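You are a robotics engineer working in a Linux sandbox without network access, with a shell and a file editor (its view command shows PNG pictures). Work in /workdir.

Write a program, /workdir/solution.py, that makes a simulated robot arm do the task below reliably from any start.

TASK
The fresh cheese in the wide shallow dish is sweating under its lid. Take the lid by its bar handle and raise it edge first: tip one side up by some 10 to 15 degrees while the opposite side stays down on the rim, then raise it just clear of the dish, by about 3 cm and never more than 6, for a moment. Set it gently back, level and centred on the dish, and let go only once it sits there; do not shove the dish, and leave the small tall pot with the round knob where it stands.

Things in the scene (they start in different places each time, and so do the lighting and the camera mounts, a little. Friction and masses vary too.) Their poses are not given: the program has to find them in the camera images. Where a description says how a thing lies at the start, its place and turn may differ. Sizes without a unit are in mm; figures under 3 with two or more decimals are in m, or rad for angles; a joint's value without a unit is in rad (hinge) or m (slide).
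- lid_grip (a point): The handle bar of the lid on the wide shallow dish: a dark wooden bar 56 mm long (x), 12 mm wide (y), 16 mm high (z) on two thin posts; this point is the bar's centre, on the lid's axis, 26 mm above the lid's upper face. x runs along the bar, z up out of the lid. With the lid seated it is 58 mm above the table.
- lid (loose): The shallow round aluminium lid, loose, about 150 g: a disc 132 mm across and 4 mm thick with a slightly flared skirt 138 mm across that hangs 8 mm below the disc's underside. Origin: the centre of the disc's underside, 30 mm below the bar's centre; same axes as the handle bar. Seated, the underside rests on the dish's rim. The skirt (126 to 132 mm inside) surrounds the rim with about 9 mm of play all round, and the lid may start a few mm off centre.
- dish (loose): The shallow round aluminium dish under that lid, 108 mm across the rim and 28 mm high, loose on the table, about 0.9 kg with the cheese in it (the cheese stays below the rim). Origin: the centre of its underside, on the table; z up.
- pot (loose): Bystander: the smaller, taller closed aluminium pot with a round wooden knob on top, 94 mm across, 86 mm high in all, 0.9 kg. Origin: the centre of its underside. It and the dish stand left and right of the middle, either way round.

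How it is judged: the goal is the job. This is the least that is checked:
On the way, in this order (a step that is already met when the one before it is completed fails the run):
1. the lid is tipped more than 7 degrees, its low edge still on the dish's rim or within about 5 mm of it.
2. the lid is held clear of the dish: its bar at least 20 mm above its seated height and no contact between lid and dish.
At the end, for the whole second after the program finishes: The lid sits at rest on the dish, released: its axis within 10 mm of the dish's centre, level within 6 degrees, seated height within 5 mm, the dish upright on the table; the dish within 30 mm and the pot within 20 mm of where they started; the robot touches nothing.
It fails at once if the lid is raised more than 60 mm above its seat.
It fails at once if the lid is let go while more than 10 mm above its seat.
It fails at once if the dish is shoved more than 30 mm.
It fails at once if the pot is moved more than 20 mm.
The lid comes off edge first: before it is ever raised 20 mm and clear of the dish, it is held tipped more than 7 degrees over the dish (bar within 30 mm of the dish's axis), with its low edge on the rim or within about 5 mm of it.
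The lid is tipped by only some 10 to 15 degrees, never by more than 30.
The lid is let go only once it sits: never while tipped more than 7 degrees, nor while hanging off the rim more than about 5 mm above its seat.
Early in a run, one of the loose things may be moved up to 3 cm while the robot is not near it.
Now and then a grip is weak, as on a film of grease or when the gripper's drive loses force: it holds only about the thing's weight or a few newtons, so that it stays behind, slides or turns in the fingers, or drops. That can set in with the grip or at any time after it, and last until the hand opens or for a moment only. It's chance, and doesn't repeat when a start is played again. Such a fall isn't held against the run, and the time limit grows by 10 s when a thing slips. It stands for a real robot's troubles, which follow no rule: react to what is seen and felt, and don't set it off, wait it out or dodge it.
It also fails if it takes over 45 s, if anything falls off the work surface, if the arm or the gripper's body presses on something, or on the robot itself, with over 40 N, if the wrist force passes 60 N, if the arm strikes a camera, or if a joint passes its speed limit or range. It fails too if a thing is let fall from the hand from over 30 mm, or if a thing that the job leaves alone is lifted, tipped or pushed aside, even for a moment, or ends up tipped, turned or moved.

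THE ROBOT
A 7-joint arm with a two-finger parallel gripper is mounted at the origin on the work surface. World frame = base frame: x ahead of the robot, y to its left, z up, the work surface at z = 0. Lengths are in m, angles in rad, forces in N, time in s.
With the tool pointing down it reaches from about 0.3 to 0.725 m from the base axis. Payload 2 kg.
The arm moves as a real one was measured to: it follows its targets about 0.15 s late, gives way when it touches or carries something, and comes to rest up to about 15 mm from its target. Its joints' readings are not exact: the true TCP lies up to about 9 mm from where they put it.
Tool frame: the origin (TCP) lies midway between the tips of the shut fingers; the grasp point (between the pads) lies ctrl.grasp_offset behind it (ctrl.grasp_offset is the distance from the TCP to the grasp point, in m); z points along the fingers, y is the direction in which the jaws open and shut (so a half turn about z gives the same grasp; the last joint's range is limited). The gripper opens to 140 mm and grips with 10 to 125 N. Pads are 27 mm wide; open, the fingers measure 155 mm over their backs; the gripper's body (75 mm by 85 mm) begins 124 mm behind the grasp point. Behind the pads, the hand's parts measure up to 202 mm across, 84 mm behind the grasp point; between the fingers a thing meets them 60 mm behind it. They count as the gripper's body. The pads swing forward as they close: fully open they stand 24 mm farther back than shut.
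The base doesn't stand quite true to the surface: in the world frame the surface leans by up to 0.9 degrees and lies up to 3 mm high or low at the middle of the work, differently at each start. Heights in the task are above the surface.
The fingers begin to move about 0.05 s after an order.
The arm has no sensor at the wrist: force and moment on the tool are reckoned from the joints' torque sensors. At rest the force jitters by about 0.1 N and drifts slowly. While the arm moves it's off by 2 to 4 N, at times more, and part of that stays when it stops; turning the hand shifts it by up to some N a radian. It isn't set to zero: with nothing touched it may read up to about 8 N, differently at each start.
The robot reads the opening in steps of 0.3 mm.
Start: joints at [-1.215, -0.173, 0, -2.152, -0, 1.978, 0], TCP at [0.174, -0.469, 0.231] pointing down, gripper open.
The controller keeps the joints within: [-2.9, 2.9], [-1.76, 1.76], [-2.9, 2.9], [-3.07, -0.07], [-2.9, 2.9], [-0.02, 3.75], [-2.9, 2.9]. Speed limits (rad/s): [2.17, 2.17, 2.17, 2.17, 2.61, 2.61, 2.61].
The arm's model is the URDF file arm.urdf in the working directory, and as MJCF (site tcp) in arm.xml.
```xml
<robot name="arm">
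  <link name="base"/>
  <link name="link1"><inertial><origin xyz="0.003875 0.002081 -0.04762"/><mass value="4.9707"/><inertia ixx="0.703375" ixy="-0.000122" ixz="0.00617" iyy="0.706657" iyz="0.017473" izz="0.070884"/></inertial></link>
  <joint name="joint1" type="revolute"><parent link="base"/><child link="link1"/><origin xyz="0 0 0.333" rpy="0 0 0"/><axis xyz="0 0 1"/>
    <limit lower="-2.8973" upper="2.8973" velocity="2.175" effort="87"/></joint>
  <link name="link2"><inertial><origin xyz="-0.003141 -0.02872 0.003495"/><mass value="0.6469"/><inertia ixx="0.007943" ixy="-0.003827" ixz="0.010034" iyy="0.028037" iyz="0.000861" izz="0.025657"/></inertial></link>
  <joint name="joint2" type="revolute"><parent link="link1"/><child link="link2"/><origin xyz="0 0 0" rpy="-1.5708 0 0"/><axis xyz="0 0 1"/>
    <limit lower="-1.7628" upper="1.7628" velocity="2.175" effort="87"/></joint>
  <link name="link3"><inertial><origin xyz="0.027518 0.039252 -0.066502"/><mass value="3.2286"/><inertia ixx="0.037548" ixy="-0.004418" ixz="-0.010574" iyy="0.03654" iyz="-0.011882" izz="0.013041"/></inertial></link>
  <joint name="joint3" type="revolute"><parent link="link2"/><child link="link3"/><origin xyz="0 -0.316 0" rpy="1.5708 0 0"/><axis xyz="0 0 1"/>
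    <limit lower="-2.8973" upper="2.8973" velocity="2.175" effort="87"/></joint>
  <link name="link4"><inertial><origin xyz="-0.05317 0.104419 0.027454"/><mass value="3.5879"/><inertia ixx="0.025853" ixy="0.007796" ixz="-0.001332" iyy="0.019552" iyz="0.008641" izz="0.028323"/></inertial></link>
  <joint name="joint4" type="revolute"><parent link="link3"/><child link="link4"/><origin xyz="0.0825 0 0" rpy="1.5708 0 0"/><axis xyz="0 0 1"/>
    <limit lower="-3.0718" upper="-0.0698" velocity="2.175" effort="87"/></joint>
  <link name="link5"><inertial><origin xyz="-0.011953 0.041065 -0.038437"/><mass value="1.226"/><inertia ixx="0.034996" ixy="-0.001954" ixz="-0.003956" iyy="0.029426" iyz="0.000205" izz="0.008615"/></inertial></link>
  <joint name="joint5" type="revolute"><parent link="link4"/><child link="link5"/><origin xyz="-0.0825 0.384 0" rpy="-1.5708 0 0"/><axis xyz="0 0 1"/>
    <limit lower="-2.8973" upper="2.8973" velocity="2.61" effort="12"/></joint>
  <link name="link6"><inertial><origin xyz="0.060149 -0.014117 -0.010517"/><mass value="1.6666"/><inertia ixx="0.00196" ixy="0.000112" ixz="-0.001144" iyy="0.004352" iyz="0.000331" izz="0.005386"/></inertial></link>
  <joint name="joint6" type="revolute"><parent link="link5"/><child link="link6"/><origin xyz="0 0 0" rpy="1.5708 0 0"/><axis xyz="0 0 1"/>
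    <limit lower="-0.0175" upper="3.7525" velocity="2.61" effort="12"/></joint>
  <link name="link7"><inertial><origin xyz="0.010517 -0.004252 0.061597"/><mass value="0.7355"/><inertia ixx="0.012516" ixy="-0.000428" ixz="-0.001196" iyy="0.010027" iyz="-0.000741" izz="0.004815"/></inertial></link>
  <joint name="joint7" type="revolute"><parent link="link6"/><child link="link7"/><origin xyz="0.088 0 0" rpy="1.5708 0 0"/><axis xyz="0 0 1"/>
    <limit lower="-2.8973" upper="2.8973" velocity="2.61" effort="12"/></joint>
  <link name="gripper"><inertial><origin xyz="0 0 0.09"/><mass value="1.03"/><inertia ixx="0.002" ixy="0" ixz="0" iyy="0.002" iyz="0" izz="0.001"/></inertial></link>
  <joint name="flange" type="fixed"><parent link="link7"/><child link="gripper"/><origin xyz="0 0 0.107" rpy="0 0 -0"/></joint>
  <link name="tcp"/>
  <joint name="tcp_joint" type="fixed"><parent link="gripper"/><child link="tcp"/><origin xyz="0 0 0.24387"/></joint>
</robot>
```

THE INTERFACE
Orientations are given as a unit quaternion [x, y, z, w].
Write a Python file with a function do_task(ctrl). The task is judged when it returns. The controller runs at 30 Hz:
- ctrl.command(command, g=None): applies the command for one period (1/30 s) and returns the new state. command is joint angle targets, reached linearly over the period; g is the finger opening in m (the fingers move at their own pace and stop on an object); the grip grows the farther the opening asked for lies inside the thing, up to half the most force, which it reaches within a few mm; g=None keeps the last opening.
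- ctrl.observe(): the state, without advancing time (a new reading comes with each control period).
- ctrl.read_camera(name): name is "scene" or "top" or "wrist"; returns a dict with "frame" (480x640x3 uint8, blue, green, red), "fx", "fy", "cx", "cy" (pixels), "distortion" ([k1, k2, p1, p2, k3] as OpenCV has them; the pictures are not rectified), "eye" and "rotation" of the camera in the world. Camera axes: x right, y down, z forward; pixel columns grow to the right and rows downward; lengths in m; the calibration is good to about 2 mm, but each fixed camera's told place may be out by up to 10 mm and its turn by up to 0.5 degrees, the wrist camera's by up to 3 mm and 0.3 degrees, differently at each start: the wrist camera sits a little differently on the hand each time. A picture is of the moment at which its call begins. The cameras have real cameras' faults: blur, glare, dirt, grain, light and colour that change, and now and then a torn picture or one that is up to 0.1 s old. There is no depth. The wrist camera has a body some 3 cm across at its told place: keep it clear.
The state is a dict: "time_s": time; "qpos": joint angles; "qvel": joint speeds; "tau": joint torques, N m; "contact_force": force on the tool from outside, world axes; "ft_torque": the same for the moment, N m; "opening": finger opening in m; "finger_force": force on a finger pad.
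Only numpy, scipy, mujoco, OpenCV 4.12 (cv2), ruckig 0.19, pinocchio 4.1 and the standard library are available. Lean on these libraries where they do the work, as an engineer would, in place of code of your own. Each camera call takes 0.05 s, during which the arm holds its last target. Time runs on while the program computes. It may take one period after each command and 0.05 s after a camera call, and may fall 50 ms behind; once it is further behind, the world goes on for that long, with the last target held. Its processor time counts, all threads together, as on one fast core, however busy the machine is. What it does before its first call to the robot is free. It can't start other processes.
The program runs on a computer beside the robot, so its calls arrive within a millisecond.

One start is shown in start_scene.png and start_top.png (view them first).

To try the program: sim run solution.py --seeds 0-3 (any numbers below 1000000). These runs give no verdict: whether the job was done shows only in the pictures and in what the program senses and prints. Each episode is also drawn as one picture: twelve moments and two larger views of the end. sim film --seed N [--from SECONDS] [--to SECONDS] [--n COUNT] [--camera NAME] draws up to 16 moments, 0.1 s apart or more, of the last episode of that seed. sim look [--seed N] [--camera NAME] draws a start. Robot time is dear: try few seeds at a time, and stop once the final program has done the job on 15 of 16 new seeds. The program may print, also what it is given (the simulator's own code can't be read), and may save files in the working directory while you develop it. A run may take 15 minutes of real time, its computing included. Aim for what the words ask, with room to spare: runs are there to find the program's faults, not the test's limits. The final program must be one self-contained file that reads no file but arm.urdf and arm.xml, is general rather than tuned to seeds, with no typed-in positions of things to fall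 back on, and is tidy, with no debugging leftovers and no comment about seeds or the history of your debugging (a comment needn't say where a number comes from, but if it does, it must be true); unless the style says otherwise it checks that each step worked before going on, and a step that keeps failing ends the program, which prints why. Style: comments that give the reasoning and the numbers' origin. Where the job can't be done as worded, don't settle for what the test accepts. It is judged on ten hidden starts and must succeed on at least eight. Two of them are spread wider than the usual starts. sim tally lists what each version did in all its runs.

View /workdir/start_scene.png

View /workdir/start_top.png

```bash
cd /workdir; ls -la; cat arm.xml; sim --help; nproc; python -V
```

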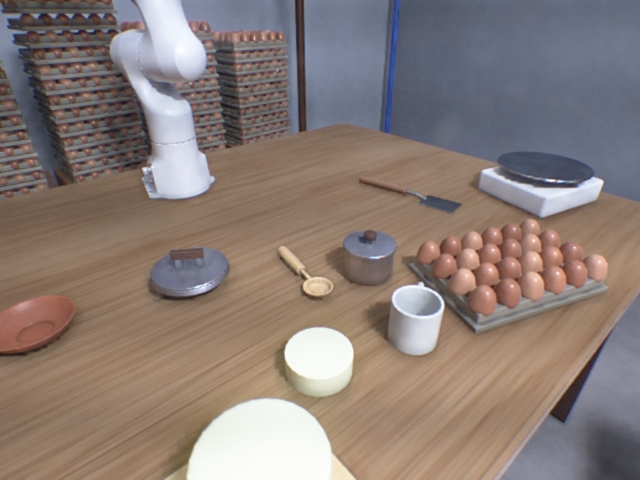

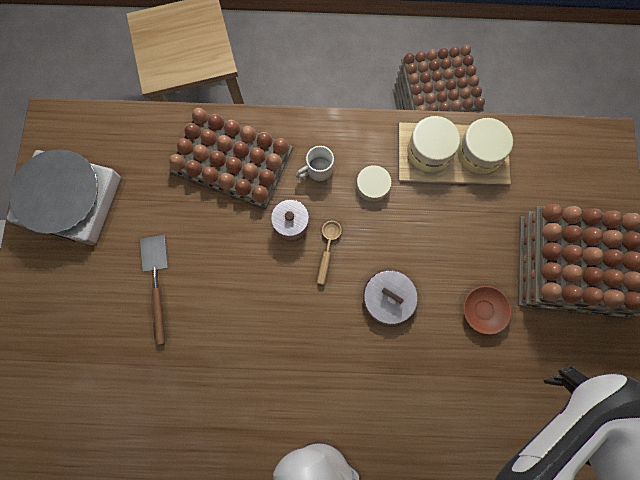

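```text
total 872
drwxr-xr-x  3 agent agent   4096 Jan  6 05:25 .
drwxr-xr-x 23 root  root    4096 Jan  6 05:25 ..
-rw-r--r--  1 agent agent   3564 Jan  1  1970 arm.urdf
-rw-r--r--  1 agent agent   2536 Jan  1  1970 arm.xml
drwxr-xr-x  2 agent agent   4096 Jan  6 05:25 pics
-rw-r--r--  1 agent agent 366921 Jan  1  1970 start_scene.png
-rw-r--r--  1 agent agent 500673 Jan  1  1970 start_top.png
<mujoco model="arm">
  <compiler angle="radian" eulerseq="XYZ"/>
  <worldbody>
    <body name="link1" pos="0 0 0.333" euler="0 0 0">
      <joint name="joint1" axis="0 0 1" range="-2.8973 2.8973" armature="0.178"/>
      <inertial pos="0.003875 0.002081 -0.04762" mass="4.9707" fullinertia="0.703375 0.706657 0.070884 -0.000122 0.00617 0.017473"/>
      <body name="link2" pos="0 0 0" euler="-1.5708 0 0">
        <joint name="joint2" axis="0 0 1" range="-1.7628 1.7628" armature="0.224"/>
        <inertial pos="-0.003141 -0.02872 0.003495" mass="0.6469" fullinertia="0.007943 0.028037 0.025657 -0.003827 0.010034 0.000861"/>
        <body name="link3" pos="0 -0.316 0" euler="1.5708 0 0">
          <joint name="joint3" axis="0 0 1" range="-2.8973 2.8973" armature="0.163"/>
          <inertial pos="0.027518 0.039252 -0.066502" mass="3.2286" fullinertia="0.037548 0.03654 0.013041 -0.004418 -0.010574 -0.011882"/>
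          <body name="link4" pos="0.0825 0 0" euler="1.5708 0 0">
            <joint name="joint4" axis="0 0 1" range="-3.0718 -0.0698" armature="0.0147"/>
            <inertial pos="-0.05317 0.104419 0.027454" mass="3.5879" fullinertia="0.025853 0.019552 0.028323 0.007796 -0.001332 0.008641"/>
            <body name="link5" pos="-0.0825 0.384 0" euler="-1.5708 0 0">
              <joint name="joint5" axis="0 0 1" range="-2.8973 2.8973" armature="0.0793"/>
              <inertial pos="-0.011953 0.041065 -0.038437" mass="1.226" fullinertia="0.034996 0.029426 0.008615 -0.001954 -0.003956 0.000205"/>
              <body name="link6" pos="0 0 0" euler="1.5708 0 0">
                <joint name="joint6" axis="0 0 1" range="-0.0175 3.7525" armature="0.0414"/>
                <inertial pos="0.060149 -0.014117 -0.010517" mass="1.6666" fullinertia="0.00196 0.004352 0.005386 0.000112 -0.001144 0.000331"/>
                <body name="link7" pos="0.088 0 0" euler="1.5708 0 0">
                  <joint name="joint7" axis="0 0 1" range="-2.8973 2.8973" armature="0.0268"/>
                  <inertial pos="0.010517 -0.004252 0.061597" mass="0.7355" fullinertia="0.012516 0.010027 0.004815 -0.000428 -0.001196 -0.000741"/>
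                  <body name="gripper" pos="0 0 0.107" euler="0 0 -0">
                    <inertial pos="0 0 0.090" mass="1.03" diaginertia="0.002 0.002 0.001"/>
                    <site name="tcp" pos="0 0 0.24387"/>
                  </body>
                </body>
              </body>
            </body>
          </body>
        </body>
      </body>
    </body>
  </worldbody>
</mujoco>usage: sim [-h] {run,look,film,tally} ...

positional arguments:
  {run,look,film,tally}

options:
  -h, --help            show this help message and exit
4
Python 3.13.15
```

```bash
cd /workdir; sim run --help; sim look --help; sim film --help; sim tally; for s in 1 2 3 4 5 6; do sim look --seed $s --camera top; done; sim look --seed 1 --camera wrist; ls pics
```

```text
usage: sim run [-h] [--seeds SEEDS] [--film] program

positional arguments:
  program

options:
  -h, --help     show this help message and exit
  --seeds SEEDS
  --film
usage: sim look [-h] [--seed SEED] [--camera CAMERA]

options:
  -h, --help       show this help message and exit
  --seed SEED
  --camera CAMERA
usage: sim film [-h] [--seed SEED] [--from START] [--to STOP] [--n N]
                [--camera CAMERA]

options:
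  -h, --help       show this help message and exit
  --seed SEED
  --from START
  --to STOP
  --n N
  --camera CAMERA
no runs yet
picture: /workdir/pics/look_1.png
picture: /workdir/pics/look_2.png
picture: /workdir/pics/look_3.png
picture: /workdir/pics/look_4.png
picture: /workdir/pics/look_5.png
picture: /workdir/pics/look_6.png
picture: /workdir/pics/look_7.png
look_1.png
look_2.png
look_3.png
look_4.png
look_5.png
look_6.png
look_7.png
```

```bash
cd /workdir; python -c "
import cv2,numpy as np
I=[cv2.imread(f'pics/look_{i}.png') for i in range(1,8)]
print([i.shape for i in I])
cv2.imwrite('m.png',np.vstack([np.hstack(I[0:3]),np.hstack(I[3:6])]))"
```

View /workdir/m.png

View /workdir/pics/look_7.png

```text
[(480, 640, 3), (480, 640, 3), (480, 640, 3), (480, 640, 3), (480, 640, 3), (480, 640, 3), (480, 640, 3)]
```

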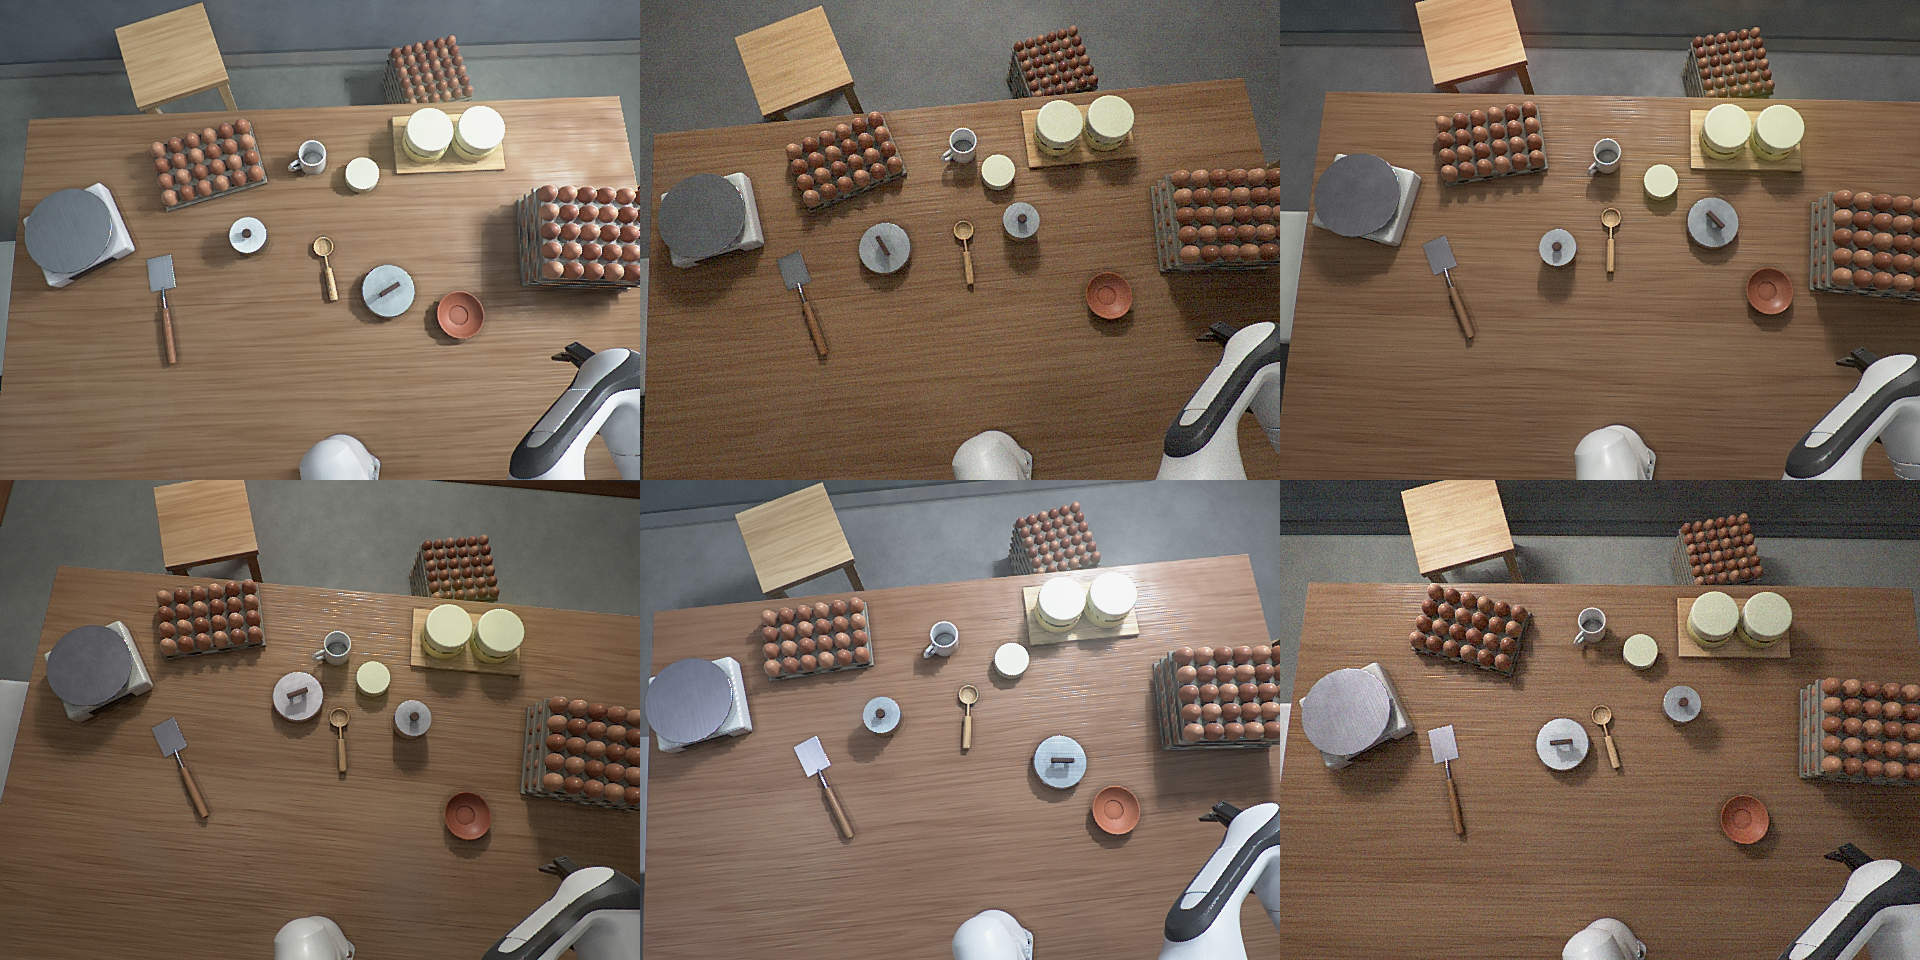

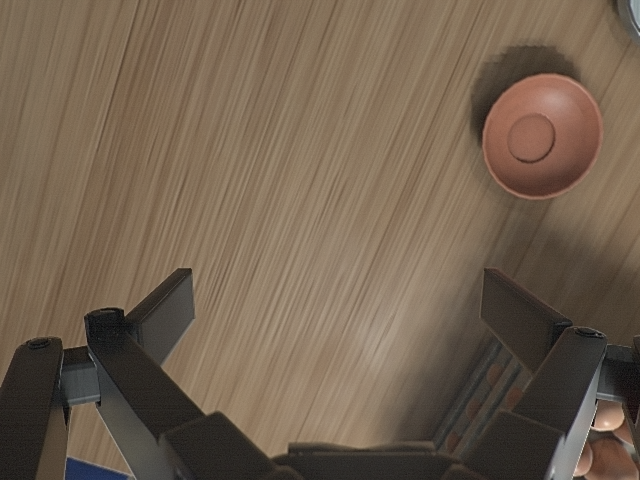

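```bash
cd /workdir; mkdir -p d; cat > probe0.py <<'E'
import pickle,time,numpy as np
def do_task(ctrl):
    s=ctrl.observe(); print(s, ctrl.grasp_offset, [a for a in dir(ctrl) if a[0]!='_'])
    D={n:ctrl.read_camera(n) for n in('top','scene','wrist')}
    for n,c in D.items(): print(n,{k:np.round(v,4).tolist() for k,v in c.items() if k!='frame'})
    D['s']=s
    pickle.dump(D,open(f'd/p0_{time.time():.3f}.pkl','wb'))
E
sim run probe0.py --seeds 0-3; ls d pics
```

```text
seed 0: ran (1.45 s)
  peaks (forces smoothed over 0.04 s; joint_speed as a share of its limit): {'wrist_N': 0.09, 'joint_speed': 0.0}
  printed:
    {'time_s': 0.0, 'qpos': array([-1.21501159e+00, -1.74088859e-01,  9.62573120e-05, -2.15366006e+00,
           -1.35116485e-07,  1.97835570e+00,  2.20651090e-05]), 'qvel': array([-0.00335781, -0.00168649, -0.00299354, -0.00034516,  0.00153986,
            0.00524091,  0.00049131]), 'tau': array([ -1.19002484, -26.44439089,  -1.37902958,  25.34733376,
             0.29244215,   3.00139025,   0.11162394]), 'contact_force': array([ 1.7914809 ,  1.20242784, -1.8711243 ]), 'ft_torque': array([ 0.19053809, -0.21355704,  0.0448273 ]), 'finger_force': 0.0, 'opening': 0.139911} 0.0188 ['MotionError', 'command', 'grasp_offset', 'observe', 'read_camera']
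    top {'fx': 462.02, 'fy': 462.16, 'cx': 323.1533, 'cy': 241.6267, 'distortion': [0.0059, -0.0444, -0.0001, -0.0001, 0.03], 'eye': [0.3073, 0.0076, 1.1867], 'rotation': [-0.6928, 0.7137, -0.0698, 0.0753]}
    scene {'fx': 391.58, 'fy': 391.13, 'cx': 319.92, 'cy': 238.51, 'distortion': [-0.0539, 0.0591, -0.0008, 0.0007, -0.0192], 'eye': [0.9876, -0.3695, 0.4555], 'rotation': [0.7955, 0.3709, -0.1976, -0.4366]}
    wrist {'fx': 433.75, 'fy': 433.13, 'cx': 319.57, 'cy': 234.87, 'distortion': [-0.0549, 0.062, 0.0002, -0.0, -0.021], 'eye': [0.1379, -0.404, 0.4543], 'rotation': [0.9784, 0.1759, 0.0185, 0.1068]}
seed 1: ran (1.45 s)
  peaks (forces smoothed over 0.04 s; joint_speed as a share of its limit): {'wrist_N': 0.04, 'joint_speed': 0.0}
  printed:
    {'time_s': 0.0, 'qpos': array([-1.21499744e+00, -1.74079604e-01,  9.73158515e-06, -2.15367731e+00,
            3.99865247e-06,  1.97839140e+00, -5.80416806e-06]), 'qvel': array([-2.89840998e-03,  2.17021441e-05,  3.41949657e-03,  2.78891276e-03,
            2.06331105e-03,  2.46704074e-03,  1.20285602e-03]), 'tau': array([ 1.04251542e+00, -2.61749654e+01,  9.30720510e-01,  2.40285000e+01,
            7.57272231e-01,  2.43300607e+00,  4.24034633e-03]), 'contact_force': array([-0.44001512, -2.7439682 , -0.52560113]), 'ft_torque': array([-0.02445342,  0.00581867, -0.05290067]), 'finger_force': 0.0, 'opening': 0.139911} 0.0188 ['MotionError', 'command', 'grasp_offset', 'observe', 'read_camera']
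    top {'fx': 462.02, 'fy': 462.16, 'cx': 323.1533, 'cy': 241.6267, 'distortion': [0.0059, -0.0444, -0.0001, -0.0001, 0.03], 'eye': [0.2995, 0.0305, 1.2048], 'rotation': [-0.6888, 0.7179, -0.0688, 0.0736]}
    scene {'fx': 391.58, 'fy': 391.13, 'cx': 319.92, 'cy': 238.51, 'distortion': [-0.0539, 0.0591, -0.0008, 0.0007, -0.0192], 'eye': [0.9971, -0.3856, 0.4084], 'rotation': [0.7888, 0.352, -0.2048, -0.4604]}
    wrist {'fx': 433.75, 'fy': 433.13, 'cx': 319.57, 'cy': 234.87, 'distortion': [-0.0549, 0.062, 0.0002, -0.0, -0.021], 'eye': [0.1378, -0.404, 0.4543], 'rotation': [0.9784, 0.1759, 0.0185, 0.1068]}
seed 2: ran (1.45 s)
  peaks (forces smoothed over 0.04 s; joint_speed as a share of its limit): {'wrist_N': 0.1, 'joint_speed': 0.0}
  printed:
    {'time_s': 0.0, 'qpos': array([-1.21497858e+00, -1.74074654e-01,  1.02245182e-04, -2.15366056e+00,
           -1.14863498e-05,  1.97840454e+00,  3.43902765e-06]), 'qvel': array([ 0.00207673,  0.00202775,  0.00187555, -0.00212355,  0.00133528,
            0.00091494,  0.00045683]), 'tau': array([ -0.13766188, -26.392384  ,  -0.33286526,  25.25856356,
             0.49724948,   2.86484818,   0.03252869]), 'contact_force': array([-0.15397794,  0.26793676, -2.03092813]), 'ft_torque': array([ 0.03299605, -0.15129682, -0.02604753]), 'finger_force': 0.0, 'opening': 0.139911} 0.0188 ['MotionError', 'command', 'grasp_offset', 'observe', 'read_camera']
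    top {'fx': 462.02, 'fy': 462.16, 'cx': 323.1533, 'cy': 241.6267, 'distortion': [0.0059, -0.0444, -0.0001, -0.0001, 0.03], 'eye': [0.2963, 0.032, 1.2106], 'rotation': [-0.6642, 0.7399, -0.0764, 0.0749]}
    scene {'fx': 391.58, 'fy': 391.13, 'cx': 319.92, 'cy': 238.51, 'distortion': [-0.0539, 0.0591, -0.0008, 0.0007, -0.0192], 'eye': [1.0044, -0.3609, 0.4346], 'rotation': [0.7929, 0.3745, -0.2096, -0.4326]}
    wrist {'fx': 433.75, 'fy': 433.13, 'cx': 319.57, 'cy': 234.87, 'distortion': [-0.0549, 0.062, 0.0002, -0.0, -0.021], 'eye': [0.1379, -0.404, 0.4543], 'rotation': [0.9784, 0.176, 0.0185, 0.1068]}
seed 3: ran (1.45 s)
  peaks (forces smoothed over 0.04 s; joint_speed as a share of its limit): {'wrist_N': 0.07, 'joint_speed': 0.0}
  printed:
    {'time_s': 0.0, 'qpos': array([-1.21499188e+00, -1.74082064e-01,  1.51334060e-04, -2.15366782e+00,
            2.28291331e-05,  1.97838407e+00,  7.94247582e-06]), 'qvel': array([ 2.21819550e-04,  2.07125543e-03, -4.49171926e-04, -1.81120573e-03,
            8.97055524e-05, -1.70024386e-03,  3.12896097e-04]), 'tau': array([ -1.14781459, -24.51389555,  -1.4306629 ,  23.24763147,
             0.50331821,   2.48802928,   0.11549654]), 'contact_force': array([1.05328753, 1.05387376, 2.16508499]), 'ft_torque': array([-0.02208882, -0.08705751,  0.04409885]), 'finger_force': 0.0, 'opening': 0.139911} 0.0188 ['MotionError', 'command', 'grasp_offset', 'observe', 'read_camera']
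    top {'fx': 462.02, 'fy': 462.16, 'cx': 323.1533, 'cy': 241.6267, 'distortion': [0.0059, -0.0444, -0.0001, -0.0001, 0.03], 'eye': [0.2941, 0.0228, 1.206], 'rotation': [0.7117, -0.6958, 0.065, -0.0721]}
    scene {'fx': 391.58, 'fy': 391.13, 'cx': 319.92, 'cy': 238.51, 'distortion': [-0.0539, 0.0591, -0.0008, 0.0007, -0.0192], 'eye': [0.9995, -0.3728, 0.4425], 'rotation': [0.7963, 0.3749, -0.1986, -0.4312]}
    wrist {'fx': 433.75, 'fy': 433.13, 'cx': 319.57, 'cy': 234.87, 'distortion': [-0.0549, 0.062, 0.0002, -0.0, -0.021], 'eye': [0.1379, -0.4039, 0.4543], 'rotation': [0.9784, 0.176, 0.0185, 0.1068]}
4 run
d:
p0_1799213253.574.pkl
p0_1799213253.847.pkl
p0_1799213254.052.pkl
p0_1799213255.076.pkl

pics:
look_1.png
look_2.png
look_3.png
look_4.png
look_5.png
look_6.png
look_7.png
```

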